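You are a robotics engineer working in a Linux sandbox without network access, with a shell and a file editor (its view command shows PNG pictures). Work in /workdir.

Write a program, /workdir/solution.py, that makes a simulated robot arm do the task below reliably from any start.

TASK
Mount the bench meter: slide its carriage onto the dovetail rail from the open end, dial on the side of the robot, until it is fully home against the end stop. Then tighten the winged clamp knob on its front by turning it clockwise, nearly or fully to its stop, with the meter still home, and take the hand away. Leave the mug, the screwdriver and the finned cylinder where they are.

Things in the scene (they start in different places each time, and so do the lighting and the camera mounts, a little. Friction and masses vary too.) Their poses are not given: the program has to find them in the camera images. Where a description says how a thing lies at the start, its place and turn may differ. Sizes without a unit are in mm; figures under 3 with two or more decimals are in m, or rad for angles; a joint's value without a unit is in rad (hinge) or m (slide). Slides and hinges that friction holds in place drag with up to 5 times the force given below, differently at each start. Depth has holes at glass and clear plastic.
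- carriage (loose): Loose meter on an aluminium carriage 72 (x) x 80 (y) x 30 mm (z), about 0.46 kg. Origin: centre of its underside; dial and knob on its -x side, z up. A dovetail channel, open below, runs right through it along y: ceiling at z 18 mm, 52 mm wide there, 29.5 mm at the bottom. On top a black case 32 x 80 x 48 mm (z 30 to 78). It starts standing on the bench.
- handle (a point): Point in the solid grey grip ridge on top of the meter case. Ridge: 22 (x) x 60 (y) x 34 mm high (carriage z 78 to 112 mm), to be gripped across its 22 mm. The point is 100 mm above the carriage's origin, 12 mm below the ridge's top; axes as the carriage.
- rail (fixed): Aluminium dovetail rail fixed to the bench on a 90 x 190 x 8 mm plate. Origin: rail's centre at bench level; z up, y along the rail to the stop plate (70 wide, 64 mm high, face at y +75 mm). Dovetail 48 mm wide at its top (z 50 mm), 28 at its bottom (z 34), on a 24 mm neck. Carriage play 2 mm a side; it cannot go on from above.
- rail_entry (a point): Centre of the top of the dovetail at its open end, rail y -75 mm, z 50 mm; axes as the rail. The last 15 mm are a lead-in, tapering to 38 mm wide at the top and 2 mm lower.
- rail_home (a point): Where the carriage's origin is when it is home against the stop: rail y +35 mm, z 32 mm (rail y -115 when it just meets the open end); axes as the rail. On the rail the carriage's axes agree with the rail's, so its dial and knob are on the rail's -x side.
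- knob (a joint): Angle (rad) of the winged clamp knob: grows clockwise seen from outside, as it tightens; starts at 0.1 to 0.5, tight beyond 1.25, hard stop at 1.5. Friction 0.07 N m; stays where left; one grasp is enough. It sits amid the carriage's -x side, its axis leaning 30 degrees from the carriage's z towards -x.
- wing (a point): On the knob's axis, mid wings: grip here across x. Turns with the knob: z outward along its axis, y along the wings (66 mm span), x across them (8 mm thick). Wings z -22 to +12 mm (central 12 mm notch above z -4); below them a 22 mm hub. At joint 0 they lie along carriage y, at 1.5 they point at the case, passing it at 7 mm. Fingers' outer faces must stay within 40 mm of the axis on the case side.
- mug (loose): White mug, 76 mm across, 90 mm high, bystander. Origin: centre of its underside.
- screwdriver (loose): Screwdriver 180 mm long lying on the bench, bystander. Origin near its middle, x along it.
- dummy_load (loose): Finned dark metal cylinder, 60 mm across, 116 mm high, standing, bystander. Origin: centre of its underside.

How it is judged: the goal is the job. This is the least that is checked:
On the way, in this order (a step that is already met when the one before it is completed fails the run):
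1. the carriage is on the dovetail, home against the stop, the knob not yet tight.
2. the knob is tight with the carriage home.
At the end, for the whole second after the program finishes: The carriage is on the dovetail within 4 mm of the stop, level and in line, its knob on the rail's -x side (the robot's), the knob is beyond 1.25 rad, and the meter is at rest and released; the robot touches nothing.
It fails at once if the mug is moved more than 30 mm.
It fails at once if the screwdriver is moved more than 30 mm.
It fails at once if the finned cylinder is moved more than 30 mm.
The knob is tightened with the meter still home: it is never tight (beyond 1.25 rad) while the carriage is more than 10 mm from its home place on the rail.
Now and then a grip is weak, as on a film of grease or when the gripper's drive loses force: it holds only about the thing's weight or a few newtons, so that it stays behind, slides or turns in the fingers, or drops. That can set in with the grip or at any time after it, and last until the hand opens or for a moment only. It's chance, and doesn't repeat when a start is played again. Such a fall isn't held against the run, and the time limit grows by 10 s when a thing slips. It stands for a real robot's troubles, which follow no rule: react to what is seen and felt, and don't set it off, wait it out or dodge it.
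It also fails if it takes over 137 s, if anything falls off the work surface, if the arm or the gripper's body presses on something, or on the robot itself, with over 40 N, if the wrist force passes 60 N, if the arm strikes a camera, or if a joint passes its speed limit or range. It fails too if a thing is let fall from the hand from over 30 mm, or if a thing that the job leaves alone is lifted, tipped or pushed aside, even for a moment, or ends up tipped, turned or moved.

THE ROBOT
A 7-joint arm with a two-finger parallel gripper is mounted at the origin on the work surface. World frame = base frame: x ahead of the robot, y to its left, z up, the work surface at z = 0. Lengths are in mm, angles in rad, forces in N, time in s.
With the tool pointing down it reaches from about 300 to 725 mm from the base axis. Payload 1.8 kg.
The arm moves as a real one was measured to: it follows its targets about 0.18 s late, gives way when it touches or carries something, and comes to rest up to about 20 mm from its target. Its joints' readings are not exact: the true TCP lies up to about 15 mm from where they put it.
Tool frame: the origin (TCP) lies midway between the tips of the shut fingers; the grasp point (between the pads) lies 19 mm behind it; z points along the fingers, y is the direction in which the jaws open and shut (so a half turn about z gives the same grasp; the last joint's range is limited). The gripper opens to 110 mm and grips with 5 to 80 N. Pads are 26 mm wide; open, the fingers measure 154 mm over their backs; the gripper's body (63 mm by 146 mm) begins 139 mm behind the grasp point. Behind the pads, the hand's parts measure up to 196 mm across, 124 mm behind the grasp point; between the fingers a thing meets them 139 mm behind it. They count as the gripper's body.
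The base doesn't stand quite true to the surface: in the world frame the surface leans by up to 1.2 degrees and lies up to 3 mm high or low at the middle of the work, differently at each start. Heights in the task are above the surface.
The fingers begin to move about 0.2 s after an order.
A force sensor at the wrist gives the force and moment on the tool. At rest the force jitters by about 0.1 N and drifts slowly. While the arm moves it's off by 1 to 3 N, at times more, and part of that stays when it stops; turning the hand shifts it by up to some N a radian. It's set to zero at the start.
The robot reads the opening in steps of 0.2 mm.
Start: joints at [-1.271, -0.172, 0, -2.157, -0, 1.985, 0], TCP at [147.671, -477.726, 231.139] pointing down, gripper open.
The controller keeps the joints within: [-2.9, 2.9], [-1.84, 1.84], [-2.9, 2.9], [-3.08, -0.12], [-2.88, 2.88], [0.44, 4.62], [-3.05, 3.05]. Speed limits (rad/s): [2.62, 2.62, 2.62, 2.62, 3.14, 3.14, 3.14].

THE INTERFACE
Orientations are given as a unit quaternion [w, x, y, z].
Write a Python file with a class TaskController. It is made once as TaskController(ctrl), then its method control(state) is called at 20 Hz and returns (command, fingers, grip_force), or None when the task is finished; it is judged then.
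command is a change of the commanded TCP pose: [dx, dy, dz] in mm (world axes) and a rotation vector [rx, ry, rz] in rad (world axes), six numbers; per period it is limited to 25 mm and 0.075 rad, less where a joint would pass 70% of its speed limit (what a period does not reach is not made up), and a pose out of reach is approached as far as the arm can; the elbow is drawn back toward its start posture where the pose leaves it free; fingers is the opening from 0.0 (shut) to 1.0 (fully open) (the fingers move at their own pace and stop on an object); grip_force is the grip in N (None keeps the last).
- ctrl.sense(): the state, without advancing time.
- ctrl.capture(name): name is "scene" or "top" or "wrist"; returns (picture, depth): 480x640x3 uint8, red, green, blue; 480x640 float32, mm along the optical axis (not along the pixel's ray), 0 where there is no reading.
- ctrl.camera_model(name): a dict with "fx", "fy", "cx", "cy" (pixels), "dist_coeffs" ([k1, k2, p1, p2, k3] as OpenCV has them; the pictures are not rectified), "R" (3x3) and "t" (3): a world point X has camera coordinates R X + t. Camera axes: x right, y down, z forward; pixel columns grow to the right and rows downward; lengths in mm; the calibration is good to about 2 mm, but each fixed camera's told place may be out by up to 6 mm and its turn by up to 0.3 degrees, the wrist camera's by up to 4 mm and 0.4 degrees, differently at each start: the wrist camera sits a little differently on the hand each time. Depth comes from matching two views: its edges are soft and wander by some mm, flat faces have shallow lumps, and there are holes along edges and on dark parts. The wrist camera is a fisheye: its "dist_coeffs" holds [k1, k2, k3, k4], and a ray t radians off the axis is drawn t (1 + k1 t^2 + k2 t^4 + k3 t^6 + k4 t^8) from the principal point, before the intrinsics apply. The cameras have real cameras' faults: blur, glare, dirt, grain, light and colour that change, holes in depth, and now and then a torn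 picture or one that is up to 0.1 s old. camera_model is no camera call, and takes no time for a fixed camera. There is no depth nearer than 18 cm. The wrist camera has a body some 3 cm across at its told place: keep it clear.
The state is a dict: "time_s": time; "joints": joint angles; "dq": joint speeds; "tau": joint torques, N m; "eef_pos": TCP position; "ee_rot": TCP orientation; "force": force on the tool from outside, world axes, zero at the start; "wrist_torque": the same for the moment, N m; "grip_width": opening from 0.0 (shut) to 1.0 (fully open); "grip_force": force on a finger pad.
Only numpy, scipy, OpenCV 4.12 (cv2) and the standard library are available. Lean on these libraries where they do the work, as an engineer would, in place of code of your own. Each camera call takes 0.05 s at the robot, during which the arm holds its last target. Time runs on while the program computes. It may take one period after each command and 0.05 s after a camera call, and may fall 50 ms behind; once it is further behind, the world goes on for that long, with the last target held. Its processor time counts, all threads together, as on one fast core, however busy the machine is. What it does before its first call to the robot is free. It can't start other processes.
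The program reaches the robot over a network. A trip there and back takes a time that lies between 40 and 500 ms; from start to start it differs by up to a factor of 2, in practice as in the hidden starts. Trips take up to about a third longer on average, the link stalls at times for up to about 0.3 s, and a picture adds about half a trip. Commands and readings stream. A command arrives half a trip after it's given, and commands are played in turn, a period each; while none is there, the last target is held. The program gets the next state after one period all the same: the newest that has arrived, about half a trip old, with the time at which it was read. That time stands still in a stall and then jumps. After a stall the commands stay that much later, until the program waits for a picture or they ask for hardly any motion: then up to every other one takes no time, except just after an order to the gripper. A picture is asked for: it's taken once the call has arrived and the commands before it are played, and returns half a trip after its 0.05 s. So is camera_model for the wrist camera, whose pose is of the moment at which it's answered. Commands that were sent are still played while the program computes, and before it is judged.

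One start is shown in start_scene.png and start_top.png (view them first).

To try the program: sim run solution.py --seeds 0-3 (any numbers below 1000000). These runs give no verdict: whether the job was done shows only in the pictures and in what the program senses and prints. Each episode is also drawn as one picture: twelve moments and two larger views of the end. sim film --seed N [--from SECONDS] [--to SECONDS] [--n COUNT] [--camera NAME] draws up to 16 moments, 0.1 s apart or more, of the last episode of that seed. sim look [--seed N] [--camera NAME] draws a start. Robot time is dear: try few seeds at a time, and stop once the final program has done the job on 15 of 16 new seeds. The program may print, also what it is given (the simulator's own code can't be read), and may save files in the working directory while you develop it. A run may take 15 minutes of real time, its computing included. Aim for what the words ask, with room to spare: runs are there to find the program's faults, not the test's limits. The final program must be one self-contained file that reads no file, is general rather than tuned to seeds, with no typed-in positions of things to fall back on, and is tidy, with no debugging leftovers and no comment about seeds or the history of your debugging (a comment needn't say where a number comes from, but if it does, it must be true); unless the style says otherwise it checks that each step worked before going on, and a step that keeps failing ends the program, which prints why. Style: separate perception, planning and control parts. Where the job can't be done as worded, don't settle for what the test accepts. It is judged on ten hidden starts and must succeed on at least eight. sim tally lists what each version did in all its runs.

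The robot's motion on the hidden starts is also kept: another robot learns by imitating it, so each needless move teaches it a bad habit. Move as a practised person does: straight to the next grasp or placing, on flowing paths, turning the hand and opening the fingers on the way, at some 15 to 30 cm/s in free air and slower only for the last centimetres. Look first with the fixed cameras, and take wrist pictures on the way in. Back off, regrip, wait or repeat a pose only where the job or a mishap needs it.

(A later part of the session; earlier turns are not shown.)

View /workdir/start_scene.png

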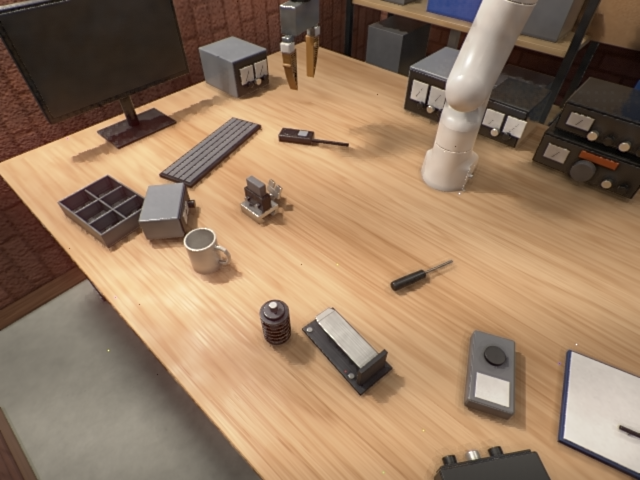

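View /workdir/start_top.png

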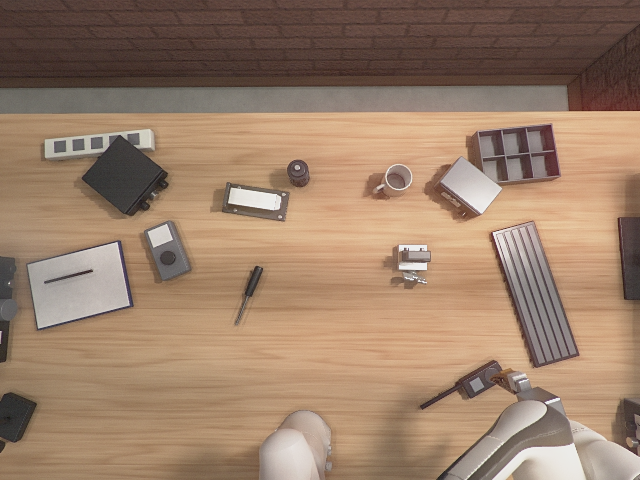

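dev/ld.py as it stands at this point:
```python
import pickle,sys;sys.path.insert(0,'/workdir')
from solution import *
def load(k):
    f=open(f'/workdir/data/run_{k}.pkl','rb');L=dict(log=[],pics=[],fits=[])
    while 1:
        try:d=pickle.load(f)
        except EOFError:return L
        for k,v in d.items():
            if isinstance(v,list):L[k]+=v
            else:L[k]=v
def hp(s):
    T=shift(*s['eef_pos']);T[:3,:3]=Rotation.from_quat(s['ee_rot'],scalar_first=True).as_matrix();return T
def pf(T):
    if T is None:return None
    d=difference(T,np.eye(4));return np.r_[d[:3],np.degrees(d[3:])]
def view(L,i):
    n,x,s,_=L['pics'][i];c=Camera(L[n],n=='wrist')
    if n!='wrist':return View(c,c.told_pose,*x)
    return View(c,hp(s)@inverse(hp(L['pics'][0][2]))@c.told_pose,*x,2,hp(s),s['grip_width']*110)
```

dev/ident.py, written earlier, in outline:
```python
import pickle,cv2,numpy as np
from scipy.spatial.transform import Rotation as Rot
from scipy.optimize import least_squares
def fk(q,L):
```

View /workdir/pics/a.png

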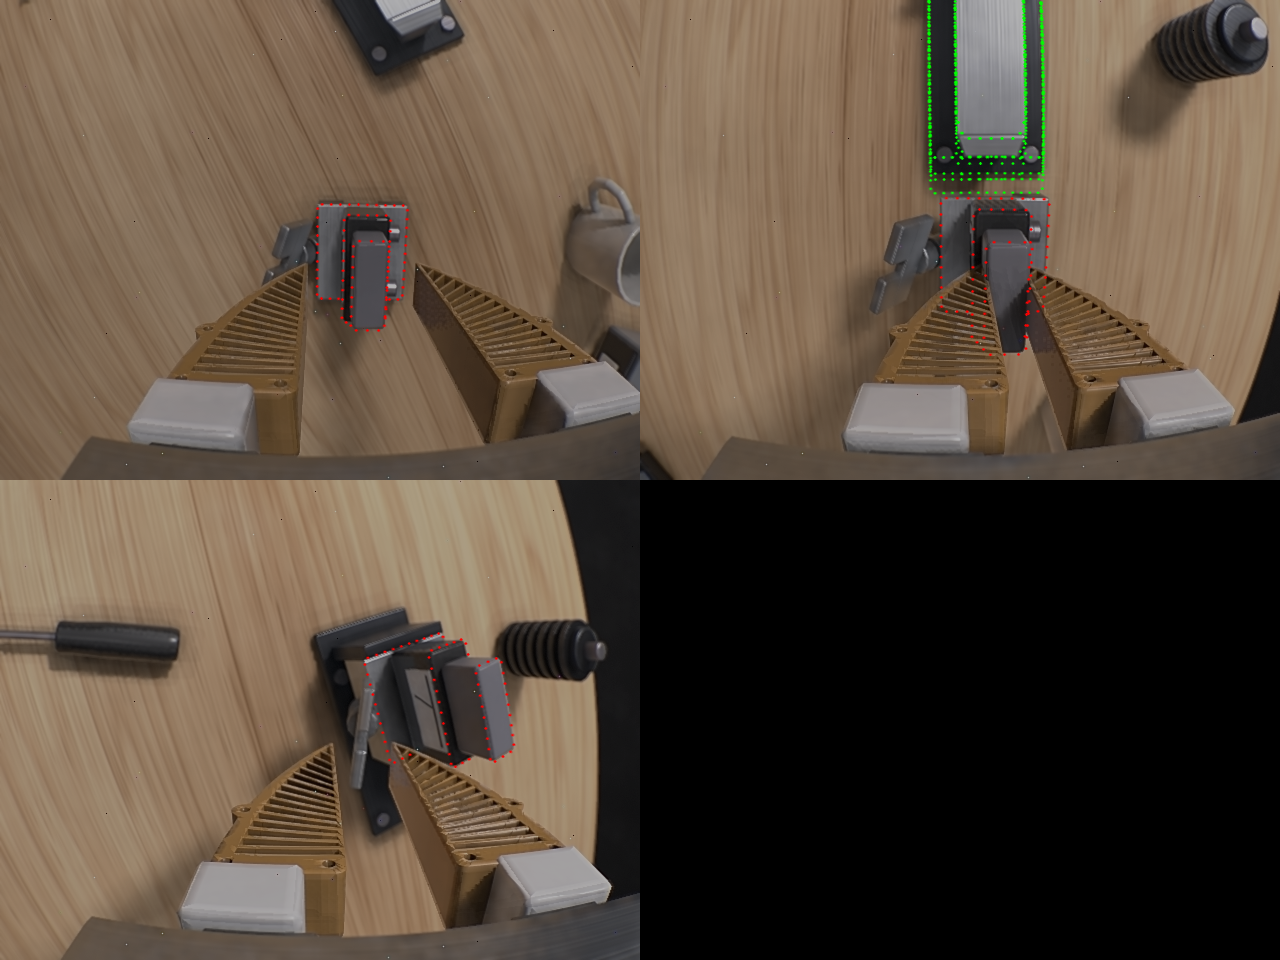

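```bash
cd /workdir; cat > dev/j.py <<'E'
from ld import *
np.set_printoptions(precision=2,suppress=True,linewidth=250)
L=load(sys.argv[1]);a,b,n=map(float,sys.argv[2:5])
for l in L['log'][::int(n)]:
    s=l['st']
    if a<s['time_s']<b:print('%.2f'%s['time_s'],s['joints'],s['dq'],s['force'].round(1),s['wrist_torque'],difference(l['sent'],l['goal']).round(2))
E
python3 dev/j.py 72452 16 21.3 5;python3 dev/j.py 72452 21.3 23 1; sim film --seed 3 --from 21.8 --to 22.12 --n 4 --camera wrist
```

View /workdir/pics/part_2_3.png

```text
16.22 [ 0.09  0.17  0.03 -1.94 -0.04  2.16 -1.48] [ 0.03 -0.3  -0.01 -0.1  -0.    0.01  0.18] [ 2.2 -0.2  1.3] [ 0.03 -0.12  0.  ] [-2.08  1.13  4.81  0.01 -0.01 -0.02]
16.47 [ 0.09  0.06  0.03 -2.07 -0.04  2.26 -1.4 ] [ 0.   -0.57 -0.01 -0.89 -0.    0.78  0.36] [ 0.4 -0.2  0.1] [-0.03  0.24  0.01] [-1.87 -0.15  4.87  0.   -0.01 -0.02]
16.72 [ 0.09 -0.09  0.03 -2.31 -0.04  2.47 -1.31] [ 0.01 -0.54 -0.   -0.97 -0.    0.87  0.38] [-0.1 -0.9  1.1] [-0.06  0.59  0.  ] [-1.73 -1.39  5.29 -0.   -0.01 -0.01]
16.97 [ 0.09 -0.18  0.03 -2.54 -0.08  2.7  -1.2 ] [-0.06 -0.21  0.08 -0.83 -0.33  0.99  0.56] [-0.4 -0.   0.8] [-0.07  0.82 -0.01] [-1.74 -1.96  5.86 -0.   -0.01 -0.01]
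17.77 [ 0.04 -0.23  0.08 -2.73 -0.16  2.93 -1.06] [ 0. -0. -0. -0.  0. -0. -0.] [-0.  -0.1 -0.2] [-0.02  1.01  0.02] [-0.62 -1.22  4.97 -0.   -0.01 -0.01]
18.02 [ 0.04 -0.23  0.08 -2.73 -0.16  2.93 -1.06] [ 0.  0.  0.  0.  0. -0. -0.] [-0.3 -0.3 -0.2] [0.   0.99 0.01] [-0.02 -0.66  2.04 -0.   -0.01 -0.01]
18.27 [ 0.04 -0.23  0.08 -2.73 -0.16  2.93 -1.06] [-0.   -0.    0.   -0.01 -0.    0.02  0.03] [-0.  -0.  -0.3] [-0.01  1.03  0.  ] [ 0.11 -0.56  1.56 -0.   -0.01 -0.01]
18.52 [ 0.02 -0.22  0.09 -2.76 -0.16  3.01 -1.02] [-0.19  0.04  0.15 -0.26 -0.04  0.68  0.31] [ 0.7 -0.4  1. ] [-0.03  1.05  0.01] [ 3.17 -0.    2.69 -0.   -0.01 -0.01]
18.77 [-0.09 -0.19  0.18 -2.81 -0.21  3.17 -0.93] [-0.7   0.24  0.63 -0.08 -0.21  0.45  0.3 ] [-1.2  0.  -0.3] [-0.05  1.3   0.  ] [ 3.95  0.92  3.04  0.   -0.01 -0.01]
19.02 [-0.36 -0.13  0.45 -2.81 -0.23  3.25 -0.89] [-1.58  0.2   1.57  0.07  0.    0.18  0.01] [-0.6  0.1 -0.4] [-0.05  1.31 -0.  ] [ 4.21  2.49  3.23  0.01 -0.01 -0.01]
19.27 [-0.69 -0.09  0.78 -2.79 -0.21  3.27 -0.89] [-0.55  0.09  0.62  0.06  0.17  0.04 -0.01] [-0.4 -0.4 -0.1] [-0.06  1.26 -0.01] [ 4.77  4.9   3.92  0.02 -0.01 -0.  ]
19.52 [-0.71 -0.08  0.81 -2.78 -0.19  3.28 -0.89] [ 0.18  0.01 -0.17  0.01  0.02 -0.   -0.  ] [ 0.  -0.4 -0.3] [-0.05  1.27  0.01] [ 5.8   6.28  4.22  0.02 -0.01  0.01]
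19.77 [-0.6  -0.08  0.7  -2.78 -0.19  3.28 -0.89] [ 0.51  0.02 -0.51  0.   -0.   -0.    0.  ] [ 0.  -0.5  0.1] [-0.06  1.26 -0.01] [ 6.85  6.42  3.54  0.02 -0.01  0.01]
20.02 [-0.52 -0.07  0.62 -2.78 -0.19  3.28 -0.89] [ 0.16  0.02 -0.16  0.01 -0.    0.   -0.04] [-0.2  0.1 -0.1] [-0.1   1.26  0.  ] [ 7.81  5.73  2.55  0.01 -0.01  0.02]
20.27 [-0.51 -0.07  0.61 -2.78 -0.18  3.28 -0.92] [-0.    0.03  0.03  0.    0.26  0.01 -0.28] [-0.3 -0.5 -0.3] [-0.1   1.26 -0.  ] [ 8.59  5.07  1.76  0.01 -0.01  0.02]
20.52 [-0.53 -0.06  0.65 -2.77 -0.08  3.28 -1.01] [-0.16  0.02  0.29  0.01  0.44  0.01 -0.36] [-0.3 -0.2 -0.1] [-0.08  1.27  0.01] [ 8.21  4.58  2.05  0.   -0.01  0.02]
20.77 [-0.57 -0.06  0.72 -2.77  0.03  3.28 -1.1 ] [-0.15  0.01  0.23  0.01  0.35  0.01 -0.29] [-0.6 -0.2 -0.5] [-0.11  1.27 -0.01] [ 7.54  3.63  3.05  0.   -0.01  0.02]
21.02 [-0.58 -0.05  0.74 -2.77  0.07  3.28 -1.13] [-0.    0.02 -0.   -0.    0.08 -0.   -0.1 ] [-1.4  0.3 -1.4] [-0.2   1.5   0.04] [ 5.41  9.28  1.13  0.   -0.01  0.03]
21.27 [-0.58 -0.05  0.74 -2.77  0.09  3.28 -1.15] [ 0.01  0.   -0.   -0.    0.07  0.   -0.06] [-0.3  0.9 -1.2] [0.05 1.3  0.22] [ 3.15 20.19 -3.49  0.01  0.    0.04]
21.32 [-0.58 -0.05  0.74 -2.77  0.09  3.28 -1.16] [ 0.01  0.   -0.   -0.    0.07  0.   -0.06] [-0.2  0.7 -1. ] [0.06 1.29 0.22] [ 3.15 20.85 -3.88  0.02  0.    0.03]
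21.37 [-0.58 -0.05  0.74 -2.77  0.09  3.28 -1.16] [ 0.02 -0.    0.    0.    0.07  0.   -0.05] [ 0.1  0.8 -1. ] [0.04 1.26 0.2 ] [ 3.21 21.35 -4.2   0.02  0.    0.03]
21.42 [-0.58 -0.05  0.74 -2.77  0.1   3.28 -1.16] [ 0.01  0.   -0.   -0.    0.06  0.   -0.05] [ 0.1  0.7 -1. ] [0.02 1.25 0.18] [ 3.32 21.78 -4.52  0.02  0.01  0.03]
21.47 [-0.58 -0.05  0.74 -2.77  0.1   3.28 -1.17] [-0.    0.    0.04 -0.    0.09  0.   -0.08] [ 0.8 -0.3 -1.1] [-0.22  1.09 -0.02] [ 3.42 22.15 -4.85  0.03  0.01  0.03]
21.52 [-0.58 -0.05  0.75 -2.77  0.11  3.28 -1.17] [-0.    0.    0.09  0.    0.19  0.   -0.11] [ 0.5 -1.4 -0.7] [-0.61  1.18 -0.33] [ 3.5  22.48 -5.19  0.03  0.01  0.02]
21.57 [-0.58 -0.05  0.75 -2.77  0.12  3.28 -1.18] [-0.07 -0.    0.22  0.    0.28  0.01 -0.15] [-0.2 -1.7  1.1] [-0.64  0.94 -0.33] [ 3.56 22.8  -5.56  0.03  0.01  0.02]
21.62 [-0.59 -0.05  0.77 -2.77  0.14  3.28 -1.18] [-0.2  -0.    0.29  0.    0.4   0.02 -0.18] [-3.  -6.4  2.6] [-2.2   1.18 -1.3 ] [ 3.58 23.05 -5.8   0.03  0.01  0.02]
21.67 [-0.6  -0.05  0.78 -2.77  0.16  3.29 -1.19] [-0.27 -0.    0.39  0.01  0.43  0.02 -0.19] [-0.8 -3.8  2.4] [-1.43  0.91 -0.69] [ 3.56 23.26 -5.97  0.03  0.01  0.02]
21.72 [-0.61 -0.05  0.81 -2.77  0.18  3.29 -1.2 ] [-0.35 -0.    0.5   0.02  0.53  0.02 -0.14] [-0.1 -3.6  2.8] [-1.32  0.8  -0.56] [ 3.53 23.45 -6.1   0.03  0.01  0.02]
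21.77 [-0.64 -0.05  0.84 -2.77  0.21  3.29 -1.21] [-0.5  -0.    0.66  0.03  0.64  0.02 -0.11] [-0.4 -4.4  3. ] [-1.79  0.8  -0.82] [ 3.46 23.67 -6.21  0.03  0.01  0.02]
21.82 [-0.67 -0.05  0.88 -2.77  0.24  3.29 -1.21] [-0.79 -0.    0.97  0.03  0.66  0.03 -0.04] [-4.3 -4.5  7.5] [-1.58  1.16 -0.68] [ 3.14 23.95 -6.51  0.03  0.01  0.02]
21.87 [-0.71 -0.05  0.93 -2.77  0.27  3.29 -1.21] [-1.14 -0.01  1.26  0.01  0.42  0.07  0.  ] [-9.8 -5.4 13.7] [-1.67  1.66 -0.74] [ 2.13 25.32 -7.19  0.04  0.02  0.02]
picture: /workdir/pics/part_2_3.png
```

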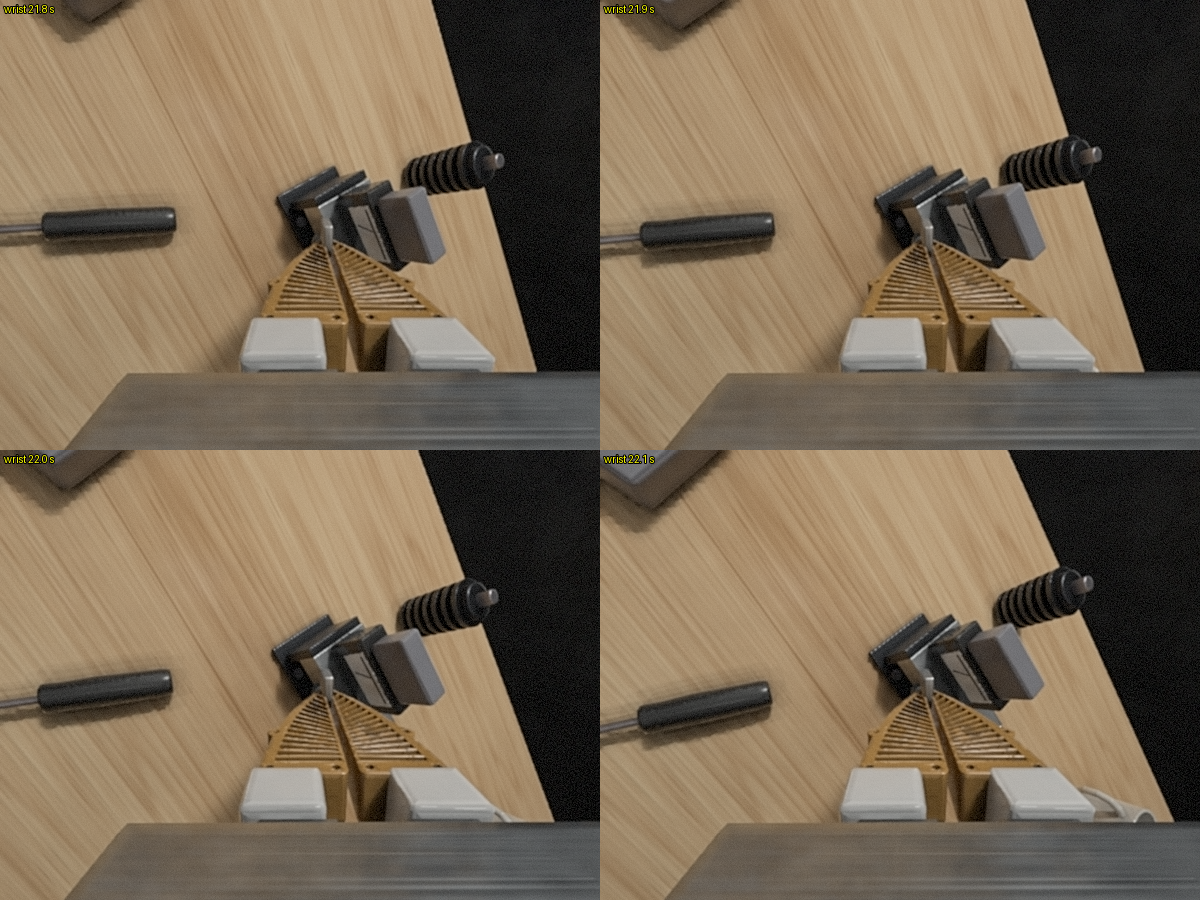

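```bash
cd /workdir; cat > dev/ik.py <<'E'
from ld import *
from ident import fk
np.set_printoptions(precision=2,suppress=True,linewidth=250)
q0=np.array([-1.271,-.172,0,-2.157,0,1.985,0])
def step(q,T,pull=.03):
    for i in range(2):
        P,Q,J=fk(q,.3483);e=np.r_[T[:3,3]/1000-P,Rotation.from_matrix(T[:3,:3]@Q.T).as_rotvec()];Jp=J.T@np.linalg.inv(J@J.T+1e-6*np.eye(6))
        q=q+Jp@e+(np.eye(7)-Jp@J)@(np.array([0,0,-q[2],0,0,0,0])*pull)
    return q,np.linalg.svd(J*np.array([1,1,1,.3,.3,.3])[:,None])[1][-1]
for lean in (0,.3,.4,.5,.6):
  print('lean',lean)
  for rx in (470,520,580,650):
    out=[]
    for ry in (30,130,230):
      for yaw in(-.32,0,.32):
        M=shift(rx,ry)@turn(yaw*Z)@shift(0,35,32);q=np.array([.2,0,0,-2.1,0,2.1,-1.4]);P,Q,_=fk(q,.3483);T=shift(*P*1000);T[:3,:3]=Q
        for T in smooth_path(T,[(M@OVER_RIDGE,100)]):q,_=step(q,T,.1)
        g=turn(-lean*X)@shift(z=-11)@ACROSS;on=wing_pose(M,.1)@g
        path=smooth_path(T,[(on@shift(z=-48),200),(on,70)]);n=len(path);path+=[wing_pose(M,a)@g for a in np.arange(.1,1.5,.04)]
        Qs=[q];S=[]
        for T in path:q,s=step(q,T);Qs.append(q);S.append(s)
        Qs=np.array(Qs);v=np.abs(np.diff(Qs,axis=0)).max(1)*20
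        out.append([min(S),-v[:n].max(),-v[n:].max(),Qs[:,3].min(),-Qs[:,5].max()])
    print(' ',rx,'worst sv,v_app,v_turn,q4,q6',np.min(out,0)*[100,-1,-1,1,-1],'median',np.median(out,0)*[100,-1,-1,1,-1])
E
python3 dev/ik.py
cat > dev/t3.py <<'E'
from ld import *
L=load(72452);v=view(L,3);m=L['fits'][-1][3];r=stood_on(v.bench,m@shift(0,-35,-32));print(pf(inverse(r)@m))
P=to_local(r,v.points);k=(abs(P[:,0])<30)&(P[:,1]>70)&(P[:,1]<110)
for z in range(14,70,6):
    s=P[k&(P[:,2]>z)&(P[:,2]<z+6)];print(z,len(s),np.percentile(s[:,1],[10,50,90]) if len(s) else '')
im=L['pics'][3][1][0][...,::-1];big=cv2.resize((255*(im/255)**.6).astype('u1'),None,fx=5,fy=5,interpolation=cv2.INTER_CUBIC)
S=Shape([box((0,1),(0,1),(0,1))],[[(-45,-90,8),(-45,100,8),(45,100,8),(45,-90,8),(-45,-90,8)],[(-45,-90,0),(-45,100,0),(45,100,0)],[(-35,75,64),(-35,85,64),(35,85,64),(35,75,64),(-35,75,64),(-35,75,8),(-35,85,8),(35,85,8)]])
for p in v.project(to_world(r,S.pieces.mean(1))):cv2.circle(big,tuple((p*5+2).astype(int)),2,(0,255,0),-1)
cv2.imwrite('pics/a.png',big[550:1850,1450:2650])
E
python3 dev/t3.py; cp data/run_72452.pkl data/run_a3.pkl
```

View /workdir/pics/a.png

```text
lean 0
  470 worst sv,v_app,v_turn,q4,q6 [ 2.78  1.21  0.82 -3.23  3.27] median [ 4.3   0.89  0.67 -3.05  3.15]
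  520 worst sv,v_app,v_turn,q4,q6 [ 1.66  1.4   0.83 -3.08  3.28] median [ 3.35  1.1   0.79 -2.9   3.13]
  580 worst sv,v_app,v_turn,q4,q6 [ 0.69  1.53  0.81 -2.88  3.26] median [ 3.03  1.34  0.8  -2.73  3.03]
  650 worst sv,v_app,v_turn,q4,q6 [ 1.66  1.65  0.8  -2.65  3.17] median [ 3.36  1.38  0.79 -2.53  3.03]
lean 0.3
  470 worst sv,v_app,v_turn,q4,q6 [ 4.3   1.28  0.59 -3.23  3.2 ] median [ 8.77  1.06  0.49 -2.78  2.68]
  520 worst sv,v_app,v_turn,q4,q6 [ 3.57  1.41  0.85 -3.07  3.25] median [ 8.43  1.18  0.58 -2.66  2.68]
  580 worst sv,v_app,v_turn,q4,q6 [ 2.22  1.62  1.54 -2.86  3.1 ] median [ 8.44  1.31  0.56 -2.5   2.66]
  650 worst sv,v_app,v_turn,q4,q6 [ 3.63  2.1   1.22 -2.61  2.99] median [ 7.15  1.32  0.55 -2.32  2.61]
lean 0.4
  470 worst sv,v_app,v_turn,q4,q6 [ 4.43  1.27  0.65 -3.18  3.11] median [10.74  1.11  0.47 -2.69  2.55]
  520 worst sv,v_app,v_turn,q4,q6 [ 2.85  1.4   1.24 -3.02  3.13] median [10.37  1.16  0.5  -2.56  2.54]
  580 worst sv,v_app,v_turn,q4,q6 [ 4.43  1.76  1.2  -2.8   2.89] median [ 9.38  1.21  0.54 -2.41  2.51]
  650 worst sv,v_app,v_turn,q4,q6 [ 5.19  1.97  1.15 -2.57  2.85] median [ 7.98  1.2   0.56 -2.23  2.45]
lean 0.5
  470 worst sv,v_app,v_turn,q4,q6 [ 4.41  1.26  0.7  -3.12  2.95] median [11.33  1.09  0.49 -2.59  2.42]
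  520 worst sv,v_app,v_turn,q4,q6 [ 4.89  1.39  1.11 -2.95  2.83] median [10.82  1.13  0.52 -2.47  2.4 ]
  580 worst sv,v_app,v_turn,q4,q6 [ 6.5   1.74  1.08 -2.75  2.71] median [ 9.9   1.13  0.56 -2.32  2.36]
  650 worst sv,v_app,v_turn,q4,q6 [ 6.77  1.8   1.09 -2.54  2.7 ] median [ 8.34  1.09  0.58 -2.13  2.29]
lean 0.6
  470 worst sv,v_app,v_turn,q4,q6 [ 5.88  1.27  0.8  -3.04  2.7 ] median [11.67  1.09  0.51 -2.49  2.3 ]
  520 worst sv,v_app,v_turn,q4,q6 [ 7.31  1.47  0.95 -2.88  2.62] median [11.07  1.09  0.53 -2.37  2.27]
  580 worst sv,v_app,v_turn,q4,q6 [ 8.31  1.59  1.   -2.7   2.59] median [10.23  1.07  0.57 -2.22  2.22]
  650 worst sv,v_app,v_turn,q4,q6 [ 6.19  1.61  1.04 -2.5   2.57] median [ 8.34  1.02  0.58 -2.03  2.19]
[2.10163569e-01 3.44844954e+01 3.12662228e+01 9.15070480e-01
 3.76291129e-01 3.00494613e-03]
14 15 [83.24108745 84.09777171 84.61489869]
20 12 [83.27258596 84.11159199 84.85669784]
26 9 [83.03538935 83.61744417 84.76119053]
32 10 [82.72661252 83.03324542 83.89744791]
38 12 [83.01747731 83.62832387 84.3471073 ]
44 8 [82.63920859 83.39756099 84.05791829]
50 18 [82.39380092 83.086456   84.3524699 ]
56 36 [71.31311399 82.36886443 83.68314143]
62 255 [72.91749083 77.31815967 81.46300333]
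68 21 [71.21213807 72.80327901 73.1769538 ]
```

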